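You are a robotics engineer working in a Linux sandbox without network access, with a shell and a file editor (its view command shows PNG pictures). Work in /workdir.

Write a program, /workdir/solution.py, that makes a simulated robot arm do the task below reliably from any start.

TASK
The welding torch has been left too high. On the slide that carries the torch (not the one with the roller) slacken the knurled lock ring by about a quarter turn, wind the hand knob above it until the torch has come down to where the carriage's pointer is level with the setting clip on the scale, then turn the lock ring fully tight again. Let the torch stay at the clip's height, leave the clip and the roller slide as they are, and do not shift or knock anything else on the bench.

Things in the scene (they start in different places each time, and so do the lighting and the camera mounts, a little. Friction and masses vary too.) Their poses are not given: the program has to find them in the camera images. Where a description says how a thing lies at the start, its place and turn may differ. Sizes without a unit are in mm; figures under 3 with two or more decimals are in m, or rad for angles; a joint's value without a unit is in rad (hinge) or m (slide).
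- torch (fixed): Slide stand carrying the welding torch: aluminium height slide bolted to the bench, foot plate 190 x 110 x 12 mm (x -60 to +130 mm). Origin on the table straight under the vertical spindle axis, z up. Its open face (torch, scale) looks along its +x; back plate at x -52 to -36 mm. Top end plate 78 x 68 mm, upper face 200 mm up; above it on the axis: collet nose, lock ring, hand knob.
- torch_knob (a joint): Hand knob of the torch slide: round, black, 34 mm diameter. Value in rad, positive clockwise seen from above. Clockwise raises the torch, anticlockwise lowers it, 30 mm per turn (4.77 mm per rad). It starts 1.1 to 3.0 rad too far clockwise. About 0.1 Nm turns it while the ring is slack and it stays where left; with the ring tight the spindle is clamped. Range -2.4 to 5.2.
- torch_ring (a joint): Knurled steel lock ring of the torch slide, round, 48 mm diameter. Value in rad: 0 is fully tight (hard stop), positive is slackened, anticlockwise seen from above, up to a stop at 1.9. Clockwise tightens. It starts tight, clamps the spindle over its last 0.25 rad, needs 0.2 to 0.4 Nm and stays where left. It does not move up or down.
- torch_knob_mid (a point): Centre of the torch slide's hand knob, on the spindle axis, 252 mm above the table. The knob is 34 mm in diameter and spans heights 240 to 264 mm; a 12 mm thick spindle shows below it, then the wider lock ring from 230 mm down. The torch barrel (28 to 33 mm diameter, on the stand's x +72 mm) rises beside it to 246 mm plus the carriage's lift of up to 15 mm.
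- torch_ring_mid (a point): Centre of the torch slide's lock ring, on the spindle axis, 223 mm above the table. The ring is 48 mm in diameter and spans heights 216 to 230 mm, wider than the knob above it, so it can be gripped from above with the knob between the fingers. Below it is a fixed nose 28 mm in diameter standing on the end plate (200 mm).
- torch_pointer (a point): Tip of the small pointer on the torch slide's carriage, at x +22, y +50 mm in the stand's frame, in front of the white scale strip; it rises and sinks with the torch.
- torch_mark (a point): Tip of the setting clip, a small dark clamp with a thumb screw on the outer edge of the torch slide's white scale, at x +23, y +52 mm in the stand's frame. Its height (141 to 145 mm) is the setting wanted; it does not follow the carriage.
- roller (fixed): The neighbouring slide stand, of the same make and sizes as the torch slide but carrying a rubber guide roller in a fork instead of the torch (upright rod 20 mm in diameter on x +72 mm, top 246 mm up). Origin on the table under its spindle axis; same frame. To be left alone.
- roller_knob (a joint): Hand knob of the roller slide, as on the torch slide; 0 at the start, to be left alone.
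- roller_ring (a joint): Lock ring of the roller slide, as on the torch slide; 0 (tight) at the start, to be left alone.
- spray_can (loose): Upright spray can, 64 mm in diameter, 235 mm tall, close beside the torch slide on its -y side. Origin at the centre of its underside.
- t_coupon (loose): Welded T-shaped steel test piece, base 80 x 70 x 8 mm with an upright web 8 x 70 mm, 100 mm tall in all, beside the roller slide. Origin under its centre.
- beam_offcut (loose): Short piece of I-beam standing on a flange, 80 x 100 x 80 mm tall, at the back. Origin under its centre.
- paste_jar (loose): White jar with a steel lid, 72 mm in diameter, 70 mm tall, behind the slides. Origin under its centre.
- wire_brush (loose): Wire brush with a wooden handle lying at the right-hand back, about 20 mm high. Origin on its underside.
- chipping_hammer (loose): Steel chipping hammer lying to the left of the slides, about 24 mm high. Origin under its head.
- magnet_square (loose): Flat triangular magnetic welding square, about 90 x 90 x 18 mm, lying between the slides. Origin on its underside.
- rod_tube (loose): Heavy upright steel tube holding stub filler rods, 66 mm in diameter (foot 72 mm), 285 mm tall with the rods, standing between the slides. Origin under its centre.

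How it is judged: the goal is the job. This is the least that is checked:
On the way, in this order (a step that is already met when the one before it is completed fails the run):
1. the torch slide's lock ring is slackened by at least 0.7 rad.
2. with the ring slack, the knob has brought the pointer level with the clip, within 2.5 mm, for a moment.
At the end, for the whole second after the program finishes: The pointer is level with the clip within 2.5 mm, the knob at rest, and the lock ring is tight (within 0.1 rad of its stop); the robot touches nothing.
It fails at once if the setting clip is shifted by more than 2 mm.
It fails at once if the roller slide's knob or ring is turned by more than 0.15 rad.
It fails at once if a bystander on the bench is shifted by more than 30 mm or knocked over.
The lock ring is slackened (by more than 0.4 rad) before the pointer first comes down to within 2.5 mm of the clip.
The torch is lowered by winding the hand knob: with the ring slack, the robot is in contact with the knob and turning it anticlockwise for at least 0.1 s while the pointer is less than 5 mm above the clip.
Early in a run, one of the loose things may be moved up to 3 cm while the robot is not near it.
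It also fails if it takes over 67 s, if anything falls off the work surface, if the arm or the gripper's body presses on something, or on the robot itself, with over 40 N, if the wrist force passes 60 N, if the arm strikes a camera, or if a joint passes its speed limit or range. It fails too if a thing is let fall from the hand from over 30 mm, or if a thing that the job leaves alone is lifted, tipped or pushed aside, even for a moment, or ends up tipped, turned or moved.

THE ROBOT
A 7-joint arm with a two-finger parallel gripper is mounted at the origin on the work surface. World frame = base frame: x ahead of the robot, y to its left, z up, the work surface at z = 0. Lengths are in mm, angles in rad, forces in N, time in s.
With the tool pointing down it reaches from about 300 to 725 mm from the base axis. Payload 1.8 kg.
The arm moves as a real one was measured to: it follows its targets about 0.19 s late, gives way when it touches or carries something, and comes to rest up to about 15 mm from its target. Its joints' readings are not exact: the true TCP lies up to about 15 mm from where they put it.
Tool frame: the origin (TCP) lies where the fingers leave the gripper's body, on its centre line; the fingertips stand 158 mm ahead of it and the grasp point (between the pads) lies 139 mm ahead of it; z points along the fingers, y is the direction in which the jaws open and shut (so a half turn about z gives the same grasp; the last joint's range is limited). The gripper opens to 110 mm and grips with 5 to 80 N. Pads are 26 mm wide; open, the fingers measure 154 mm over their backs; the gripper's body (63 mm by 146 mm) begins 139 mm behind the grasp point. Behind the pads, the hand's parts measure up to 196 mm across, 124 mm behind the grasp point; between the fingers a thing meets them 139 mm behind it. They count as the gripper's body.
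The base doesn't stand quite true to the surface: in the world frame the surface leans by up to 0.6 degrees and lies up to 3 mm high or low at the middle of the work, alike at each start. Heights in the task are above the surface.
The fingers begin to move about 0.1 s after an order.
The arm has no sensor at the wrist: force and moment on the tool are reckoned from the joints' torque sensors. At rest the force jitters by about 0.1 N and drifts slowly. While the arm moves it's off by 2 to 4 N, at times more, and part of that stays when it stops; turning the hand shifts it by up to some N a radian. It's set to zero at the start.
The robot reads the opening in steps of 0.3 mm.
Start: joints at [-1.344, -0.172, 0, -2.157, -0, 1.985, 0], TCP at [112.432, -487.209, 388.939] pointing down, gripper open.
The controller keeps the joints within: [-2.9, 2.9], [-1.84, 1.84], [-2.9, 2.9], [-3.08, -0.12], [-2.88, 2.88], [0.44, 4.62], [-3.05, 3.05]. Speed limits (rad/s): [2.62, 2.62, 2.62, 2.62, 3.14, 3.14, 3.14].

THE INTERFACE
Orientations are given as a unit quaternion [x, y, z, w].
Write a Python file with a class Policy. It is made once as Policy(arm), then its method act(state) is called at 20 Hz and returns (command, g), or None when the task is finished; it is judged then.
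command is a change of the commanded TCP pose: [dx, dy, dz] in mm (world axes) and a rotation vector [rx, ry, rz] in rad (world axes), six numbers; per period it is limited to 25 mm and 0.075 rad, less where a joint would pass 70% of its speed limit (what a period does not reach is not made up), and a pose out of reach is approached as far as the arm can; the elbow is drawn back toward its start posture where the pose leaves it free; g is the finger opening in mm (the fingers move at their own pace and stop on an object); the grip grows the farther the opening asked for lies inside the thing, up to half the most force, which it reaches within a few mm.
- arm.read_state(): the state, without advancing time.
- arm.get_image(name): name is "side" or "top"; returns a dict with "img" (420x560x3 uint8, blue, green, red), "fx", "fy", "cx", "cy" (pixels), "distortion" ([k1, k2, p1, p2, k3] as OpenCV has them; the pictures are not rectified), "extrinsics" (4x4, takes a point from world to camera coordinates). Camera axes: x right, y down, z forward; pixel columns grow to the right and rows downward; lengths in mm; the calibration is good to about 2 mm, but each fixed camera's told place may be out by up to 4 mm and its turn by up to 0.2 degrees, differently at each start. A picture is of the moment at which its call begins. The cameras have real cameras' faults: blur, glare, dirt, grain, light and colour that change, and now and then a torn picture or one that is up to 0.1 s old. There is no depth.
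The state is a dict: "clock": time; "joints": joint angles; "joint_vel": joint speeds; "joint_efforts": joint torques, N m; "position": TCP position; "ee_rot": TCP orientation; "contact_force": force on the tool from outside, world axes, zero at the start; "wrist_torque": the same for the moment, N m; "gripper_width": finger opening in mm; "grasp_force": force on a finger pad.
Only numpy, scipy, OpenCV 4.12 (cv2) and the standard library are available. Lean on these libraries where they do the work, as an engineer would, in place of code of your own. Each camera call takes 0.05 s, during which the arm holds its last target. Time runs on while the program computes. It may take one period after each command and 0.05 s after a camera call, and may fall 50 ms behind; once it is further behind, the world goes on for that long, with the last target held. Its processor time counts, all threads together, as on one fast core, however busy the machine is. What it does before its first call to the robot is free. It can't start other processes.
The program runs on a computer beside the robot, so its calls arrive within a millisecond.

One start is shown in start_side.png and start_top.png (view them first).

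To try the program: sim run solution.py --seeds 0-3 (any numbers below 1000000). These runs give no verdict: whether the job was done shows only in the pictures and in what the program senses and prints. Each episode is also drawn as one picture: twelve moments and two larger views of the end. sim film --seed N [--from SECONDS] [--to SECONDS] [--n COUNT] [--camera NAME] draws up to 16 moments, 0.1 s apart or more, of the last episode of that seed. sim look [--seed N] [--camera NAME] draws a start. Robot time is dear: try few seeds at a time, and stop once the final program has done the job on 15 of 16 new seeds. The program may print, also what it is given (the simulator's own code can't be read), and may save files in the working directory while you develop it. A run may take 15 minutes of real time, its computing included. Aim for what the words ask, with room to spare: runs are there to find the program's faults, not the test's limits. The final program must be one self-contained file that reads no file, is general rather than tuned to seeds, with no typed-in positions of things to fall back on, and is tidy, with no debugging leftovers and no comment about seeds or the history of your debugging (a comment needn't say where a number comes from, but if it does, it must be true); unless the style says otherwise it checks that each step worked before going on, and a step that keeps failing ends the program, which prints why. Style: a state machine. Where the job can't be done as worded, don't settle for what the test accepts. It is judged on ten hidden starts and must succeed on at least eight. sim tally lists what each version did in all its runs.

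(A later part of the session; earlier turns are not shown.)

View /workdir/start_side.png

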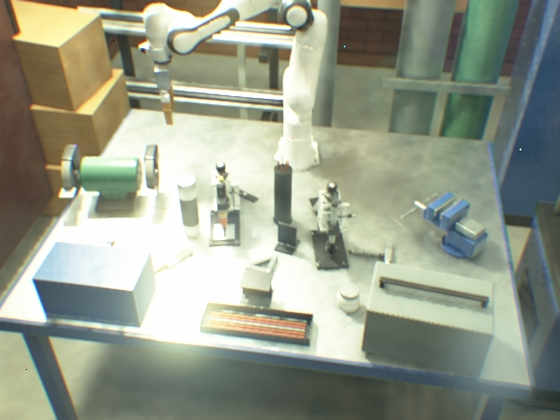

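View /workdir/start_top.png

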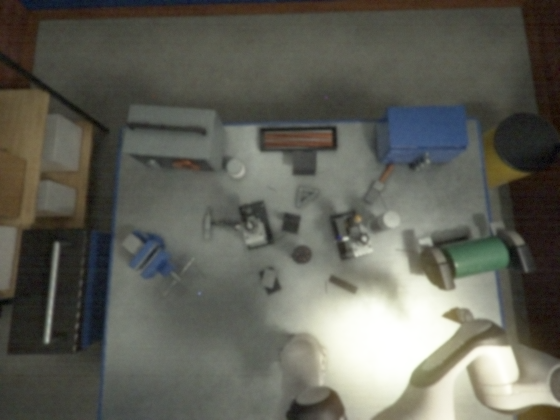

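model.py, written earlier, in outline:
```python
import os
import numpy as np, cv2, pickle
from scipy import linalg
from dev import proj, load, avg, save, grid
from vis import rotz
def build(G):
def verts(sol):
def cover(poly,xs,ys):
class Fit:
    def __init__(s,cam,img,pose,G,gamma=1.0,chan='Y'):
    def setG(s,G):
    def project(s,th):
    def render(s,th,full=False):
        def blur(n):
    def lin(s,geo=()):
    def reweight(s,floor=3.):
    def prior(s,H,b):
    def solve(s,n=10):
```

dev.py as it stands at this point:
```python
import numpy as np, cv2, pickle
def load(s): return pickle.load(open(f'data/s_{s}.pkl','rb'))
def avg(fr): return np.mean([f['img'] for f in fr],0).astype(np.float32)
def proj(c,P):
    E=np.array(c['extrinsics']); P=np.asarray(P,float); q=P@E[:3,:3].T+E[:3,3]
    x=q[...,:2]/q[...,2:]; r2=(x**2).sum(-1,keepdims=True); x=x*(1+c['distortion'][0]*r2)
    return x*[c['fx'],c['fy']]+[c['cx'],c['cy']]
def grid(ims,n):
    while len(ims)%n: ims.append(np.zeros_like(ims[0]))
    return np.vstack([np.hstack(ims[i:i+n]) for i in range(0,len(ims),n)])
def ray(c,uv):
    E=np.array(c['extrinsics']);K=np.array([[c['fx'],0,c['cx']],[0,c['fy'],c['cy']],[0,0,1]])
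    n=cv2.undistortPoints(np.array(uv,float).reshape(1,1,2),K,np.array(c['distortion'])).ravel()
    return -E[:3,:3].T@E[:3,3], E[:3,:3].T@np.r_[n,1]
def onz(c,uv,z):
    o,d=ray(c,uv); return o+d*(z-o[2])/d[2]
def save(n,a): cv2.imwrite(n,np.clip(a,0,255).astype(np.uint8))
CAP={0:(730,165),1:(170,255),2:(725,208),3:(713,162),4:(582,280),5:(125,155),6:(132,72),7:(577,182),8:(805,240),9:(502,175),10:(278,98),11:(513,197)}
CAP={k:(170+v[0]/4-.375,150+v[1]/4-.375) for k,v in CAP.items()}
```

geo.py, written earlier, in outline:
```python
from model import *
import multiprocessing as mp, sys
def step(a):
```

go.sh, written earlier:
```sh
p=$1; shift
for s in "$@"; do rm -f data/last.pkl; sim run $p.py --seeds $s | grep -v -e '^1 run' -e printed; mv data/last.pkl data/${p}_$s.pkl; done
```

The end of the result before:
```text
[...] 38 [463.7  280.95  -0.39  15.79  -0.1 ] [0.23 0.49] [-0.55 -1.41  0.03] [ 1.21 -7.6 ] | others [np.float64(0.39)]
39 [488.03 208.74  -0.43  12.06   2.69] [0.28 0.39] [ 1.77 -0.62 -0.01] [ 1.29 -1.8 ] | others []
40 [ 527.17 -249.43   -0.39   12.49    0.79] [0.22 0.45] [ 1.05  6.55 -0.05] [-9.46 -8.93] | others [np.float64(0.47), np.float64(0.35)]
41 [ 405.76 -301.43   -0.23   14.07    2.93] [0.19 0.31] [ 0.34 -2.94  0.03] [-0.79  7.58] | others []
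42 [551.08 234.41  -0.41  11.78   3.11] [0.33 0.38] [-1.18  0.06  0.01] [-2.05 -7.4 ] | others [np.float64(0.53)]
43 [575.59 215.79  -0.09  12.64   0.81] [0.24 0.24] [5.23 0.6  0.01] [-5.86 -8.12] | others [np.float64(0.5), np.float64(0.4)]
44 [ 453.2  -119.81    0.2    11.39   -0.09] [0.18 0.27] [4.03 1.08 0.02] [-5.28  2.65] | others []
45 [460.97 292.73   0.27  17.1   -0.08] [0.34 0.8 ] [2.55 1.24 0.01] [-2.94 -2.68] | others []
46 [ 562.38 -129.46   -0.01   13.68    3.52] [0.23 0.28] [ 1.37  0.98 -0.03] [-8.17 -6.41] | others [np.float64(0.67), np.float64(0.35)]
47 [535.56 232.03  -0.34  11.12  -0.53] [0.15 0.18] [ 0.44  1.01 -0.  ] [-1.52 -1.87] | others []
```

```bash
cd /workdir; cat > t3.py <<'E'
from model import *
import sys
G=pickle.load(open(sys.argv[1],'rb'))[0]; P=pickle.load(open('poses1.pkl','rb')); ims=[]
for s in map(int,sys.argv[2:]):
    d=load(s);f=Fit(d['side'][0],avg(d['side']),[*P[s],.83],G,2.2);f.solve(10); print(s,np.round(f.th,2))
    r=np.zeros((118,84,3),np.float32); x=f.roi[:118,:84]; r[:x.shape[0],:x.shape[1]]=x*230/np.percentile(x,98)
    ims.append(np.hstack([cv2.resize(r,None,fx=5.5,fy=5.5,interpolation=cv2.INTER_CUBIC),cv2.cvtColor(f.show(5.5),cv2.COLOR_GRAY2BGR)]))
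save('a.png',grid(ims,1))
E
python3 t3.py G_2.2_Y.pkl 28 38 45
```

View /workdir/a.png

```text
28 [ 5.3814e+02  2.4411e+02 -4.2000e-01  1.5540e+01  2.1900e+00  7.6000e-01]
38 [ 4.629e+02  2.824e+02 -4.000e-01  1.581e+01 -2.300e-01  7.700e-01]
45 [4.6112e+02 2.9393e+02 2.7000e-01 1.7690e+01 7.0000e-02 8.4000e-01]
```

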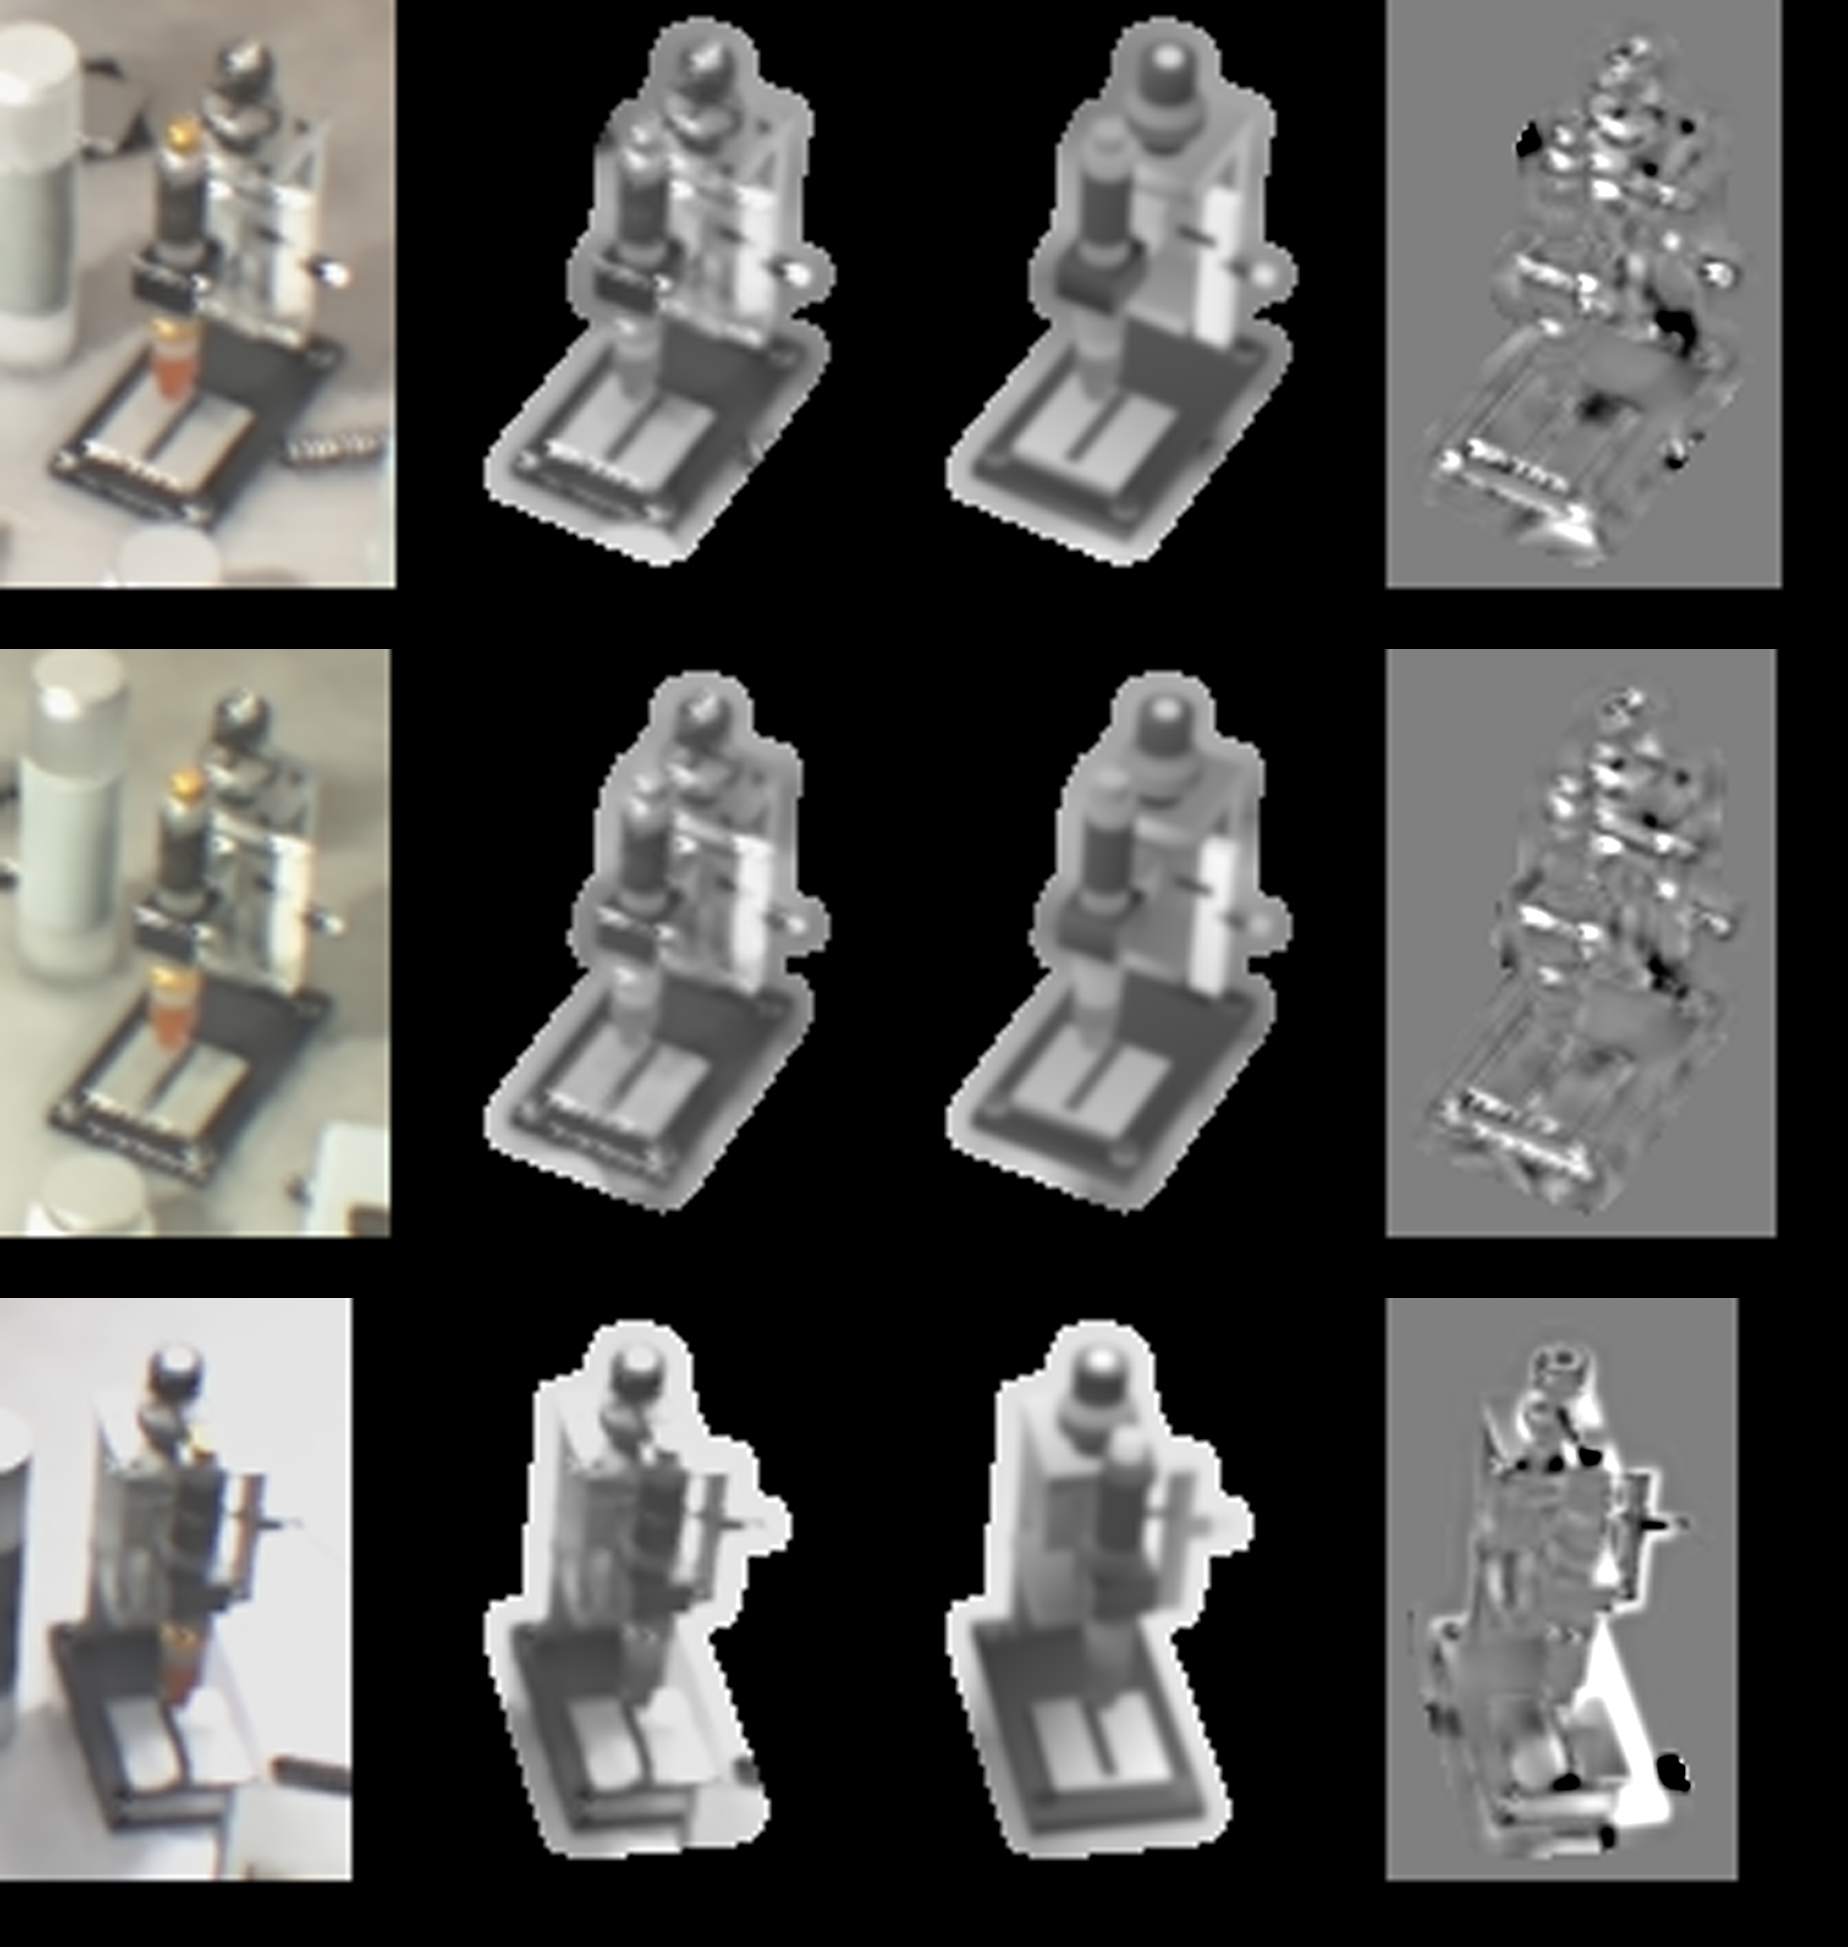

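```bash
cd /workdir; bash go.sh truth 28 38 45 26 21 20 | grep -v -e drawn -e peaks
```

```bash
cd /workdir; cat > t4.py <<'E'
from model import *
P=np.array(pickle.load(open('poses1.pkl','rb')));k=3.2
def rect(s,xp,dz):
    d=load(s);a=avg(d['side']);p=P[s]
    Z,Y=np.meshgrid(np.arange(300,20,-1/k),np.arange(-70,110,1/k),indexing='ij')
    uv=proj(d['side'][0],np.stack([np.full_like(Y,xp),Y,Z+dz],-1)@rotz(p[2]).T+[p[0],p[1],0]).astype(np.float32)
    c=cv2.remap(a,uv[...,0],uv[...,1],cv2.INTER_LANCZOS4); return c/c.mean((0,1))
view=P[:,2]-np.arctan2(255-P[:,1],2100-P[:,0]); print(np.sort(view).round(2))
ims=[]
for xp,car in((22,0),(80,1)):
  for lo,hi in((-.56,-.38),(-.3,-.12),(-.1,.08)):
    c=np.median([rect(s,xp,(P[s,3]-12)*car) for s in range(48) if lo<view[s]<hi],0).astype(np.float32); c=c+1.5*(c-cv2.GaussianBlur(c,(0,0),3.2*k))
    c=np.ascontiguousarray(np.clip(c*140,0,255).astype(np.uint8))
    for z in range(40,300,20):
        v=int((300-z)*k); cv2.putText(c,str(z),(0,v),0,.45,(0,0,255))
        for y in range(-60,110,20): cv2.circle(c,(int((y+70)*k),v),1 if y else 2,(0,0,255),-1)
    ims.append(c)
save('a.png',grid(ims,3))
E
python3 t4.py
```

View /workdir/a.png

```text
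seed 28: ran (43.84 s, 1.14 s of it while the program computed)
    The pointer is 13.9 mm above the clip.
    The ring is slackened by 1.53 rad (0.09 Nm).
    Wound 2.87 rad; the pointer reads -0.7 mm from the clip.
    true lift 15.04 [ 0.12  0.02  0.09  0.05  0.03 -0.44]
    slide [ 5.3922e+02  2.4267e+02 -4.1000e-01  1.5890e+01  2.6600e+00] axis moved [11.9 -6.1] dz 3.8
seed 38: ran (43.67 s, 1.07 s of it while the program computed)
    The pointer is 15.9 mm above the clip.
    The ring is slackened by 1.54 rad (0.10 Nm).
    Wound 3.29 rad; the pointer reads -0.0 mm from the clip.
    true lift 14.55 [-0.12 -0.12 -0.05  0.01 -0.41 -0.72]
    slide [ 4.6370e+02  2.8095e+02 -3.9000e-01  1.5790e+01 -1.0000e-01] axis moved [ 9.4 -2.6] dz 3.7
seed 45: ran (46.62 s, 1.47 s of it while the program computed)
    The pointer is 17.2 mm above the clip.
    The ring is slackened by 1.54 rad (0.18 Nm).
    Wound 3.56 rad; the pointer reads -2.1 mm from the clip.
    Wound -0.39 rad; the pointer reads +1.2 mm from the clip.
    true lift 15.16 [0.56 0.52 0.53 0.48 0.42 0.02]
    slide [ 4.6097e+02  2.9273e+02  2.7000e-01  1.7100e+01 -8.0000e-02] axis moved [7.4 1.7] dz 4.0
seed 26: ran (43.7 s, 1.05 s of it while the program computed)
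    The pointer is 13.6 mm above the clip.
    The ring is slackened by 1.53 rad (0.14 Nm).
    Wound 2.81 rad; the pointer reads -0.7 mm from the clip.
    true lift 14.42 [-0.23 -0.22 -0.17 -0.19 -0.1  -0.63]
    slide [ 4.6987e+02  2.9903e+02 -1.5000e-01  1.3430e+01 -1.7000e-01] axis moved [10.5 -2.8] dz 4.1
seed 21: ran (43.26 s, 1.46 s of it while the program computed)
    The pointer is 8.7 mm above the clip.
    The ring is slackened by 1.54 rad (0.13 Nm).
    Wound 1.79 rad; the pointer reads +0.9 mm from the clip.
    Wound 0.11 rad; the pointer reads +0.1 mm from the clip.
    true lift 11.34 [-0.07 -0.03 -0.08 -0.04 -0.5  -0.78]
    slide [ 4.4867e+02  2.9328e+02 -3.6000e-01  1.0700e+01  3.7200e+00] axis moved [ 7.2 -4.6] dz 4.0
seed 20: ran (47.73 s, 1.98 s of it while the program computed)
    The pointer is 11.7 mm above the clip.
    The ring is slackened by 1.54 rad (0.17 Nm).
    Wound 2.41 rad; the pointer reads +2.2 mm from the clip.
    Wound 0.46 rad; the pointer reads -1.3 mm from the clip.
    Wound -0.09 rad; the pointer reads -1.3 mm from the clip.
    true lift 13.33 [-0.81 -0.83 -0.79 -0.8  -0.96 -1.38]
    slide [6.0335e+02 3.0201e+02 4.4000e-01 1.2980e+01 1.3200e+00] axis moved [ 5.6 -3.5] dz 4.6
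```

```text
[-0.7  -0.67 -0.67 -0.57 -0.55 -0.52 -0.47 -0.47 -0.45 -0.45 -0.45 -0.44
 -0.42 -0.42 -0.42 -0.42 -0.41 -0.37 -0.36 -0.34 -0.34 -0.32 -0.25 -0.24
 -0.21 -0.21 -0.15 -0.15 -0.12 -0.12 -0.11 -0.1  -0.05 -0.04 -0.03 -0.02
 -0.    0.02  0.06  0.08  0.08  0.1   0.14  0.16  0.17  0.17  0.3   0.47]
```

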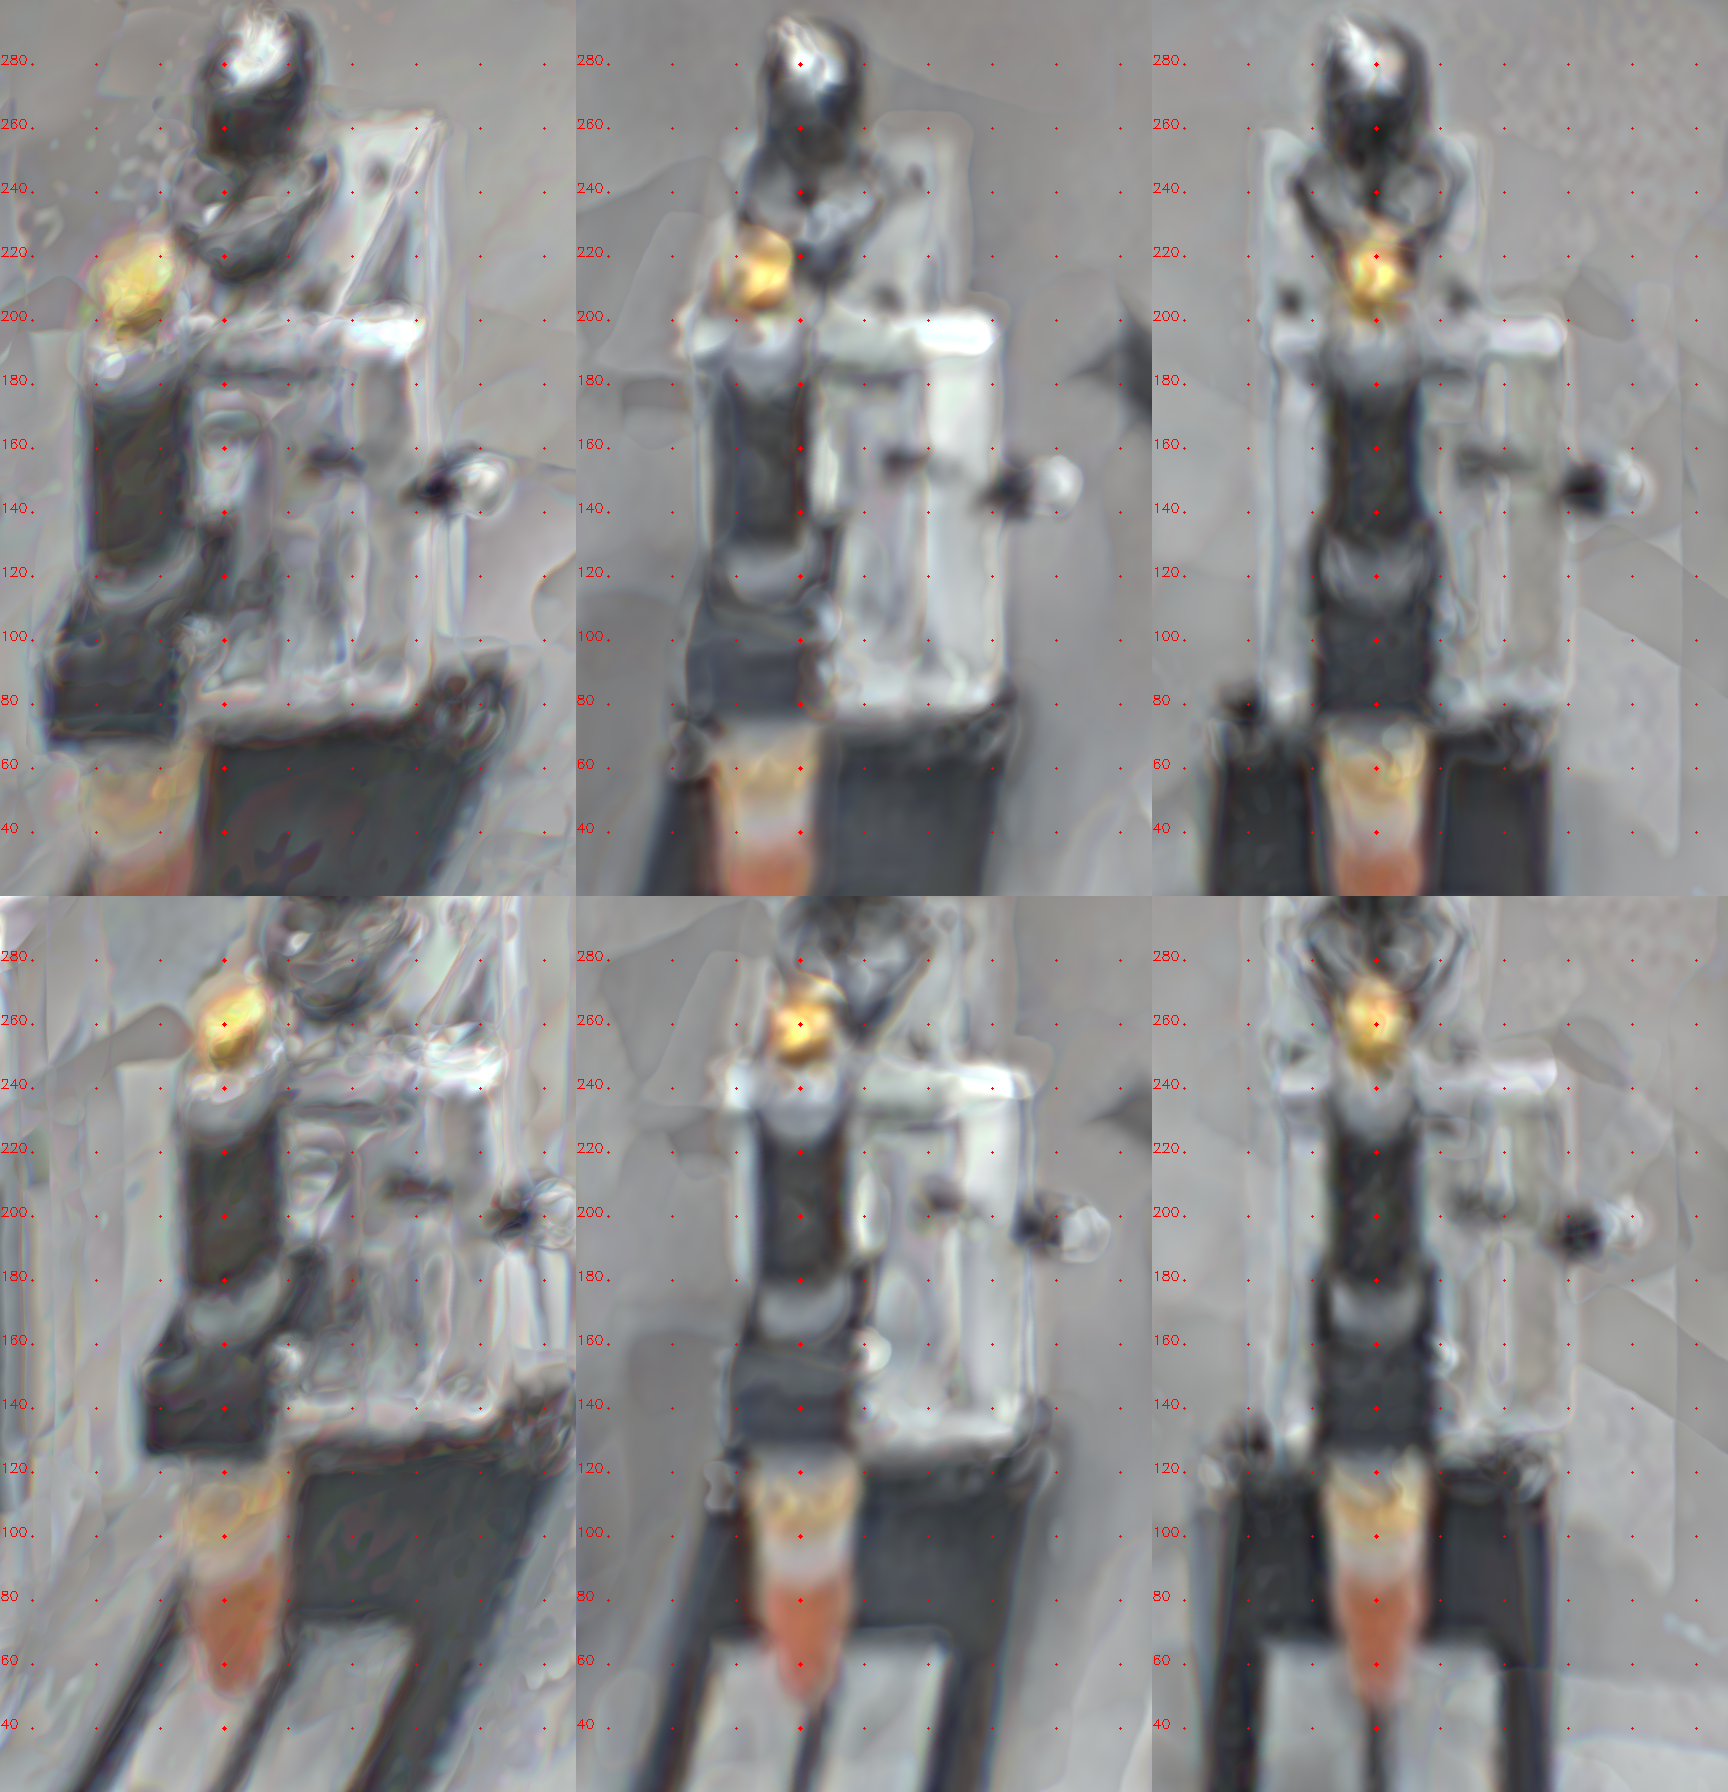

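```bash
cd /workdir; python3 - <<'E'
from dev import *
for s in (45,11,5,7,6,20,3):
    a=avg(load(s)['side']); g=cv2.cvtColor(a,6); print(s,np.percentile(g,[0.1,1,50,90,99,99.9,100]).round(), np.histogram(g[130:330,130:430],np.arange(200,261,4))[0], a[130:330,130:430].max((0,1)).round())
np.set_printoptions(linewidth=200)
print(avg(load(45)['side'])[205:232:2,360:395,1].round().astype(int))
E
cat > model2.py <<'E'
from model import *
import model
G1=dict(pickle.load(open('G_2.2_Y.pkl','rb'))[0])
G1.update(tez0=188,tex1=26,bex1=26,bez0=79,bez1=91,scx0=17,scx1=20,bkx0=10,bkx1=24,bky=61,bkz=199,bbz1=90,skx0=-30,skx1=15,sky=26,skr=4,rdx=0,rdy=20,rdr=6,
  ptx=21,ptw=3,pty1=39,pth=3,ptth=1.2,ptz=141.5,cfh=1.5,scy0=41,scy1=60,bsx=88,bsz0=132,bsz1=146,bsr=3.5,bsy=23,caz1=166,fz=12,fx1=130,fy=55,kz1=264,kr=17,rr=24,rz1=230,tez1=200)
for k in('scz0','scz1','bpz0'): G1.pop(k)
def build2(G):
    g=type('g',(),G); F,C,K=0,1,2
    B=lambda r,m,*v:('box',r,m,*v); R=lambda r,m,*v:('round',r,m,*v)
    def BB(r,m,x0,x1,y0,y1,z0,z1,b=1.5): return [B(r,m,x0,x1,y0,y1,z0,z1),('bevel',r,'glint',x1-b,x1,y0,y1,z1-b,z1)]
    return BB(F,'foot',-60,130,-55,55,0,12)+[R(F,'bolt',x,y,g.boltr,g.boltr,12,g.boltz) for x in(g.boltx0,g.boltx1) for y in(-g.bolty,g.bolty)]+[
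     *BB(F,'work',g.tpx0,g.tpx1,-g.tpy,g.tpy,12,g.tpz),('bevel',F,'seam',g.smx0,g.smx1,-g.smy,g.smy,g.tpz,g.tpz),
     B(F,'alu',-52,-36,-g.bpy,g.bpy,12,g.tez0),*BB(F,'alu',-52,g.bex1,-34,34,g.bez0,g.bez1),
     *[R(F,'rod',g.rdx,y,g.rdr,g.rdr,g.bez1,g.tez0) for y in(-g.rdy,g.rdy)],
     B(C,'alu',-20,g.cax,-g.cay,g.cay,g.caz0,g.caz1),
     *BB(F,'alu',g.bkx0,g.bkx1,34,g.bky,g.bez0,g.bbz1),B(F,'scale',g.scx0,g.scx1,g.scy0,g.scy1,g.bbz1,g.tez0),
     *BB(F,'alu',-52,26,-34,34,g.tez0,200),*BB(F,'alu',g.bkx0,g.bkx1,34,g.bky,g.tez0,g.bkz),
     *[('bevel',F,'socket',x-g.skr,x+g.skr,y-g.skr,y+g.skr,200,200) for x in(g.skx0,g.skx1) for y in(-g.sky,g.sky)],
     R(F,'nose',0,0,14,14,200,216),R(F,'ring',0,0,24,24,216,230),R(F,'knob',0,0,17,17,240,264),R(F,'hub',0,0,g.kcr,g.kcr,264,g.kcz),
     B(C,'pointer',g.ptx-g.ptw,g.ptx+g.ptw,g.pty0,g.pty1,g.ptz-g.pth,g.ptz+g.pth),('bevel',C,'pointer',22,22,g.pty1,49,g.ptz-g.ptth,g.ptz+g.ptth),
     B(K,'clip',g.clx0,g.clx1,g.cly0,g.cly1,143-g.clh,143+g.clh),('bevel',K,'clip',23,23,53,g.cly0,143-g.cfh,143+g.cfh),
     B(K,'screw',g.swx-g.swr,g.swx+g.swr,g.swy0,g.swy1,143-g.swr,143+g.swr),
     B(C,'bracket',g.cax,g.blx0,-g.ary,g.ary,g.arz0,g.arz1),
     R(C,'nozzle',72,0,g.nzr0,g.nzr1,g.nzz0,g.nzz1),R(C,'nozzle',72,0,g.nzr1,g.nzr1,g.nzz1,g.nzz2),R(C,'insulator',72,0,g.inr,g.inr,g.nzz2,g.inz),
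     R(C,'nut',72,0,g.ntr,g.ntr,g.inz,g.ntz),R(C,'barrel',72,0,14,14,g.ntz,g.blz0),*BB(C,'block',g.blx0,g.blx1,-g.bly,g.bly,g.blz0,g.blz1),
     *[('bevel',C,'glint',g.bsx,g.bsx,g.bsy-g.bsr,g.bsy+g.bsr,z-g.bsr,z+g.bsr) for z in(g.bsz0,g.bsz1)],
     R(C,'barrel',72,0,14,14,g.blz1,g.slz0),R(C,'sleeve',72,0,g.slr,g.slr,g.slz0,g.slz1),R(C,'barrel',72,0,14,14,g.slz1,g.baz),R(C,'cap',72,0,g.cpr,g.cpr,g.baz,g.cpz)]
for k in('tex1','fz','fx1','fy','kz1','kr','rr','rz1','tez1'): G1.pop(k)
def verts2(q):
    if q[0]!='bevel': return verts(q)
    _,_,_,a,b,c,d,z0,z1=q; return np.array([[a,c,z1],[b,c,z0],[b,d,z0],[a,d,z1]],float)
WARM=('nozzle','nut','cap')
OPT=dict(gamma=2.2,chroma=1.0,sat=True,floor=3.,cfloor=1.5,cblur=.8,face=18,slope=6,rw=1.3,rel=False,blur=None)
class Fit2:
    def __init__(s,cam,img,pose,G,cut=False,truth=None,**o):
        s.opt=o={**OPT,**o}; s.cam=cam; s.setG(G); s.th=np.array(pose,float); s.truth=truth; s.fix=None
        uv=s.project(s.th); s.o=np.floor(uv.min(0)).astype(int)-7; s.W,s.H=np.ceil(uv.max(0)).astype(int)+8-s.o
        roi=img[s.o[1]:s.o[1]+s.H,s.o[0]:s.o[0]+s.W]; s.roi=roi
        L=s.render(s.th); s.mask=cv2.dilate((L[-1]<.7).astype(np.uint8),cv2.getStructuringElement(2,(9,9)))>0
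        if cut: s.mask[:int(proj(cam,[*s.th[:2],195.])[1]-s.o[1])]=False
        g=o['gamma']; grey=cv2.cvtColor(roi,6); light=255*(grey/255)**g; s.y=grey[s.mask][:,None]
        s.sat=s.y[:,0]>max(.96*np.percentile(cv2.cvtColor(img,6),99.9),210) if o['sat'] else np.zeros(len(s.y),bool)
        dy=g*(np.maximum(s.y[:,0],25)/255)**(g-1)
        lin=255*(roi/255)**g; lin=lin/np.median((lin/(light[...,None]+1e-3))[s.mask],0)
        warm=lin[...,2]-lin[...,0]
        v,u=np.nonzero(s.mask); L=L[:,s.mask]
        area=L.sum(1); n=len(L); T=[(f,np.ones(len(u)),o['face']) for f in range(n)]
        for f in range(n-1):
            if area[f]>15:
                for t in(u,v):
                    m=L[f]@t/area[f]; sd=np.sqrt(L[f]@(t-m)**2/area[f]); T.append((f,(t-m)/sd,o['slope']))
        for gu in range(0,s.W+10,10):
            for gv in range(0,s.H+10,10):
                h=np.clip(1-abs(u-gu)/10,0,1)*np.clip(1-abs(v-gv)/10,0,1)
                if h@L[-1]>.5: T.append((n-1,h,30))
        s.src,s.mod,sig=map(np.array,zip(*T)); s.mod=s.mod.astype(np.float32); mats=np.array(s.mats+['bg'])
        sig=sig.astype(float); sig[:n][mats=='glint']=150
        sc=np.median(light[s.mask])/60 if o['rel'] else 1
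        cov=np.diag(sig**2); cov[:n,:n]+=200.**2*(mats[:,None]==mats); cov*=sc**2
        s.ch=[dict(y=light[s.mask],dy=dy,P=np.linalg.inv(cov),w=np.full(len(u),1/15**2),k=1.,floor=o['floor'],X=np.zeros((0,len(u)),np.float32),blur=0)]
        if o['chroma']:
            wm=np.isin(mats,WARM); sg=np.where(wm[s.src],sig,sig/4); cov=np.diag(np.r_[sg**2,1,1,1]); cov[:n,:n]+=200.**2*(mats[:,None]==mats)*wm; cov[:len(sg),:len(sg)]*=sc**2
            X=np.array([cv2.Sobel(light,cv2.CV_32F,1,0)/8,cv2.Sobel(light,cv2.CV_32F,0,1)/8,light-cv2.GaussianBlur(light,(0,0),1.2)])[:,s.mask]
            s.ch.append(dict(y=warm[s.mask],dy=dy,P=np.linalg.inv(cov),w=np.full(len(u),1/10**2),k=o['chroma'],floor=o['cfloor'],X=X,blur=o['cblur']))
        s.live=np.ones(len(u))
    def setG(s,G):
        s.G=G; s.sol=build2(G); vs=[verts2(q) for q in s.sol]; s.vs=np.vstack(vs); s.cut=np.cumsum([0]+[len(v) for v in vs])
        s.rider=np.repeat([q[1] for q in s.sol],[len(v) for v in vs])
    project=Fit.project; show=Fit.show
    def render(s,th):
        uv=(s.project(th)-s.o+.5)*S-.5; H,W=s.H*S,s.W*S
        def blur(n):
            k=np.exp(-.5*((np.arange(n)[:,None]-((np.arange(n*S)+.5)/S-.5))/th[5])**2); k[k<1e-5]=0; return (k/k.sum(1,keepdims=True)).astype(np.float32)
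        By,Bx=blur(s.H),blur(s.W); T=np.ones((H,W),np.float32); out=[];s.mats=[]
        E=s.cam['extrinsics']; eye=rotz(-th[2])@(-E[:3,:3].T@E[:3,3]-[th[0],th[1],0])
        for i in range(len(s.sol)-1,-1,-1):
            p=uv[s.cut[i]:s.cut[i+1]]; q=s.sol[i]
            x0,y0=np.clip(p.min(0).astype(int)-1,0,[W-1,H-1]); x1,y1=np.clip(p.max(0).astype(int)+3,[x0+1,y0+1],[W,H])
            xs,ys=np.arange(x0,x1,dtype=np.float32),np.arange(y0,y1,dtype=np.float32)
            if q[0]=='bevel': fs=[cover(p,xs,ys)]
            elif q[0]=='box':
                fs=[cover(p[4:],xs,ys),cover(p[[1,2,6,5]],xs,ys)]
                fs.append(cover(p[[2,3,7,6]],xs,ys) if eye[1]>q[6] else cover(p[[0,1,5,4]],xs,ys) if eye[1]<q[5] else 0*fs[0])
            else:
                top=cover(p[16:],xs,ys); fs=[top,np.clip(cover(cv2.convexHull(p.astype(np.float32))[:,0].astype(float),xs,ys)-top,0,1)]
            t=T[y0:y1,x0:x1]; fs=np.array(fs); tot=fs.sum(0); fs*=t/np.maximum(tot,1)
            out.extend(By[:,y0:y1]@fs@Bx[:,x0:x1].T); t*=np.clip(1-tot,0,1); s.mats+=[q[2]]*len(fs)
        out.append(By@T@Bx.T); return np.array(out)
    def lin(s,geo=()):
        L=s.render(s.th); soft=lambda a,b:ndi.gaussian_filter(a,b,axes=(-2,-1),truncate=3) if b else a
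        for c in s.ch:
            A=np.vstack([soft(L,c['blur'])[:,s.mask][s.src]*s.mod,c['X']]); w=(c['w']*s.live/c['dy']**2).astype(np.float32)
            Aw=A*w; N=linalg.cho_factor(Aw@A.T+c['P']); k=linalg.cho_solve(N,Aw@c['y']).astype(np.float32)
            c['pred']=k@A; c['r']=c['y']-c['pred']; paint=np.zeros((len(L),len(w)),np.float32); c['coef']=k
            for i,f in enumerate(s.src): paint[f]+=s.mod[i]*k[i]
            c['tmp']=(w,Aw,N,paint,[])
        def diff(L2,h):
            D=(L2-L)[:,s.mask]/h
            for c in s.ch:
                j=(D*c['tmp'][3]).sum(0)
                if c['blur']: im=np.zeros(s.mask.shape,np.float32); im[s.mask]=j; j=soft(im,c['blur'])[s.mask]
                c['tmp'][4].append(j)
        for k,h in enumerate([.3,.3,.004,.3,.3,.03]):
            t=s.th.copy();t[k]+=h; diff(s.render(t),h)
        G=s.G
        for k in geo: s.setG({**G,k:G[k]+.3}); diff(s.render(s.th),.3)
        s.setG(G); H=b=0
        for c in s.ch:
            w,Aw,N,_,J=c.pop('tmp'); j=np.array(J,float); X=Aw@j.T
            H=H+c['k']*((j*w)@j.T-X.T@linalg.cho_solve(N,X)); b=b+c['k']*(j*w)@c['r']
        c=s.ch[0]; s.live=np.where(s.sat&(c['r']<0),.02,1.); s.r=(c['r']/c['dy']*s.live)[:,None]; s.pred=255*(np.maximum(c['pred'],0)[:,None]/255)**(1/s.opt['gamma'])
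        s.cost=np.array([np.mean(np.log((c['r']/c['dy']*s.live)**2+4)) for c in s.ch])
        return H,b
    def reweight(s):
        m=s.mask.astype(np.float32); e=np.zeros_like(m); k=s.opt['rw']
        for c in s.ch:
            e[s.mask]=(c['r']/c['dy']*s.live)**2
            c['w']=1/(c['floor']**2+(cv2.GaussianBlur(e,(0,0),k)/(cv2.GaussianBlur(m,(0,0),k)+1e-6))[s.mask])
    def prior(s,H,b):
        H=H.copy();b=b.copy()
        pr=[(3,12,8.) if s.truth is None else (3,s.truth,.07),(4,0,1.5),(5,.83,.1) if not s.opt['blur'] else (5,s.opt['blur'],.001)]
        for k,m,sd in pr: H[k,k]+=1/sd**2;b[k]+=(m-s.th[k])/sd**2
        return H,b
    solve=Fit.solve
from scipy import ndimage as ndi
def shots():
    import glob
    from scipy.spatial.transform import Rotation as Rot
    P=pickle.load(open('poses1.pkl','rb')); out=[]; truth={}
    for f in sorted(glob.glob('data/truth_*.pkl')):
        s=int(f[11:-4])
        if s in(1,6): continue
        log,sh,ex=pickle.load(open(f,'rb')); truth[s]={4:14.22,9:11.75}.get(s,ex['lift'])
        R=Rot.from_quat([l['ee_rot'] for l in log]).as_matrix(); yaw=np.unwrap(np.arctan2(R[:,1,0],R[:,0,0]))
        g=np.array([l['grasp_force']>20 and l['gripper_width']<38 for l in log]); w=np.cumsum(np.r_[0,np.diff(yaw)]*g); t=[l['clock'] for l in log]
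        for q in(sh[1],sh[-1]):
            fr=[x for n,x in q['frames']]; l=truth[s]-w[t.index(q['clock'])]*4.775; p=np.array(ex['slide']); p[3]=l; p[4]-=1.4
            out.append(dict(seed=s,cam=fr[0],img=avg(fr),pose=p,cut=True,truth=l))
    for s,p in enumerate(P):
        d=load(s); out.append(dict(seed=s,cam=d['side'][0],img=avg(d['side'][:7]),pose=p-[0,0,0,0,1.4],cut=False,truth=truth.get(s)))
    return out
E
cat > geo2.py <<'E'
from model2 import *
from geo import joint
import multiprocessing as mp,sys
def mk(a):
    q,G,o=a; f=Fit2(q['cam'],q['img'],[*q['pose'],.83],G,q['cut'],q['truth'],**o); f.solve(4); return f
if __name__=='__main__':
    G=G1 if sys.argv[1]=='-' else pickle.load(open(sys.argv[1],'rb'))[0]; o=eval(sys.argv[3]); Q=shots()
    fits=mp.Pool(4).map(mk,[(q,G,o) for q in Q])
    fits,G=joint(fits,G,[k for k in G if k not in('cpz',)],int(sys.argv[4]),2.)
    print({k:round(float(v),1) for k,v in G.items()}); pickle.dump((G,[f.th for f in fits]),open(sys.argv[2],'wb'))
    save('a.png',grid([fits[-48+s].show(4) for s in(0,3,28,45,20,6)],2))
E
time python3 geo2.py - G2.pkl "{}" 10
```

```text
45 [ 17.  26.  72. 231. 254. 254. 254.] [ 553  533  556  546  731  890 1005  979 1122 1055 1347 1485 2038 5899
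    0] [254. 254. 254.]
11 [ 20.  27.  88. 220. 254. 254. 254.] [ 562  620  610  650  802 1046 1196  997 1206 1291 1626 2033 2889 7857
    0] [254. 254. 254.]
5 [ 19.  42. 142. 244. 254. 254. 254.] [1754 2029 1701 1100 1388 1707 1962 1951 1917 2327 1920 2374 2139 4258
    0] [254. 254. 254.]
7 [ 47.  60. 150. 230. 254. 254. 254.] [1812 1964 1955 1912 2011 1359 1269 1674 1410  981 1000  995 1504 2894
    0] [254. 254. 254.]
6 [  0.   3.  40. 154. 254. 254. 254.] [ 477  460  475  549  644  715  693  775  759  882  949 1223 2011 4293
    0] [254. 254. 254.]
20 [  0.   6.  48. 144. 254. 254. 254.] [ 379  274  194  255  220  140  166  138  190  251  315  484  900 2839
    0] [254. 254. 254.]
3 [  5.  14.  68. 124. 227. 245. 254.] [ 67  83 106 127 168 205 106  78  30   6   3   1   1   0   0] [226. 251. 254.]
[[103 105 106  99  91  84  81  79  76  77  78  87 136 226 238 181 126 128 131 174 249 254 254 254 254 254 254 254 254 254 254 254 254 254 254]
 [115 114 115 103  86  88  91  92  91  84  83  98 183 240 231 165 120 117 117 129 151 171 189 222 231 226 228 251 254 254 254 254 254 254 254]
 [120 124 116  92  77  77  79  79  79  78  79 118 227 254 254 198 136 124 130 181 207 220 226 241 254 254 253 251 254 254 254 254 254 254 254]
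 [117 129 126  95  77  77  80  81  81  80  85 157 249 254 242 178 137 134 169 246 254 254 254 254 254 254 254 254 252 250 252 254 254 254 254]
 [103 119 124 113 101  94  88  88  88  91 111 178 245 254 230 164 139 144 203 254 254 254 254 254 254 254 254 254 254 254 254 251 252 254 254]
 [108 102 104  95  96 100 101 100 102 115 143 195 231 230 183 145 140 153 226 254 254 254 254 254 254 254 254 254 254 254 254 254 254 253 251]
 [114 111  92  79  76  79  82  83  90 122 168 204 219 212 173 147 142 163 235 254 254 254 254 254 254 254 254 254 254 254 254 254 254 254 254]
 [116 118 108  89  81  83  84  84  87 100 112 116 113 125 130 132 137 178 250 254 254 254 254 254 254 254 254 254 254 254 254 254 254 254 254]
 [112 117 110  90  81  83  84  85  85  86  86  85  85 107 132 139 132 183 251 254 254 254 254 254 254 254 254 254 254 254 254 254 254 254 254]
 [112 115 106  88  81  83  84  84  84  84  85  87  91 173 239 254 254 254 254 254 254 254 254 254 254 254 254 254 254 254 254 254 254 254 254]
 [112 114 111  97  90  92  96  99 101 106 153 233 252 254 254 254 254 254 254 254 254 254 254 254 254 254 254 254 254 254 254 254 254 254 254]
 [ 94 123 158 140 115 132 125 113 109 122 169 235 254 254 254 254 254 254 254 254 254 254 254 254 254 254 254 254 254 254 254 254 254 254 254]
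 [ 80 109 128 128 121 131 145 130 123 151 196 226 250 254 254 254 254 254 254 254 254 254 254 254 254 254 254 254 254 254 254 254 254 254 254]
 [ 78  97 116 121 122 124 124 124 136 175 214 224 235 252 254 254 254 254 254 254 254 254 254 254 254 254 254 254 254 254 254 254 254 254 254]]
0 2.4912 1.5
1 2.4705 1.5
2 2.4656 1.5
3 2.464 1.14
4 2.4636 0.33
5 2.4634 0.23
6 2.4634 0.15
7 2.4633 0.11
8 2.4633 0.07
9 2.4633 0.07
{'tpx0': 32.5, 'tpx1': 109.3, 'tpy': 36.3, 'tpz': 20.6, 'smx0': 34.3, 'smx1': 105.8, 'smy': 5.7, 'boltx0': -44.7, 'boltx1': 116.9, 'bolty': 44.4, 'boltr': 8.4, 'boltz': 19.9, 'bpy': 31.7, 'bez0': 78.7, 'bez1': 90.5, 'tez0': 188.2, 'cax': 18.6, 'cay': 31.1, 'caz0': 117.0, 'caz1': 162.7, 'scx0': 10.4, 'scx1': 20.4, 'scy0': 40.3, 'scy1': 58.3, 'pty0': 24.1, 'ptz': 142.0, 'pth': 3.0, 'clx0': 15.2, 'clx1': 22.9, 'cly0': 59.3, 'cly1': 73.1, 'clh': 5.9, 'cfh': 3.3, 'swx': 18.8, 'swr': 3.7, 'swy0': 73.9, 'swy1': 84.7, 'nzr0': 8.3, 'nzz0': 36.3, 'nzr1': 12.9, 'nzz1': 61.9, 'nzz2': 81.8, 'inr': 14.2, 'inz': 91.9, 'ntr': 15.2, 'ntz': 107.0, 'blx0': 50.0, 'blx1': 93.7, 'bly': 19.8, 'blz0': 123.8, 'blz1': 152.0, 'slr': 15.1, 'slz0': 167.3, 'slz1': 218.1, 'baz': 232.7, 'cpr': 9.7, 'cpz': 246.0, 'kcr': 7.6, 'kcz': 268.6, 'ary': 16.7, 'arz0': 127.2, 'arz1': 158.1, 'tilt': 0.4, 'roll': 2.2, 'bex1': 25.8, 'bkx0': 10.1, 'bkx1': 22.0, 'bky': 58.3, 'bkz': 195.0, 'bbz1': 88.2, 'skx0': -32.5, 'skx1': 14.3, 'sky': 24.8, 'skr': 4.9, 'rdx': 1.8, 'rdy': 21.1, 'rdr': 6.2, 'ptx': 21.8, 'ptw': 3.1, 'pty1': 39.9, 'ptth': 2.9, 'bsx': 84.5, 'bsz0': 131.6, 'bsz1': 147.3, 'bsr': 3.6, 'bsy': 24.1}

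real	4m1.021s
user	14m17.501s
sys	0m7.077s
```

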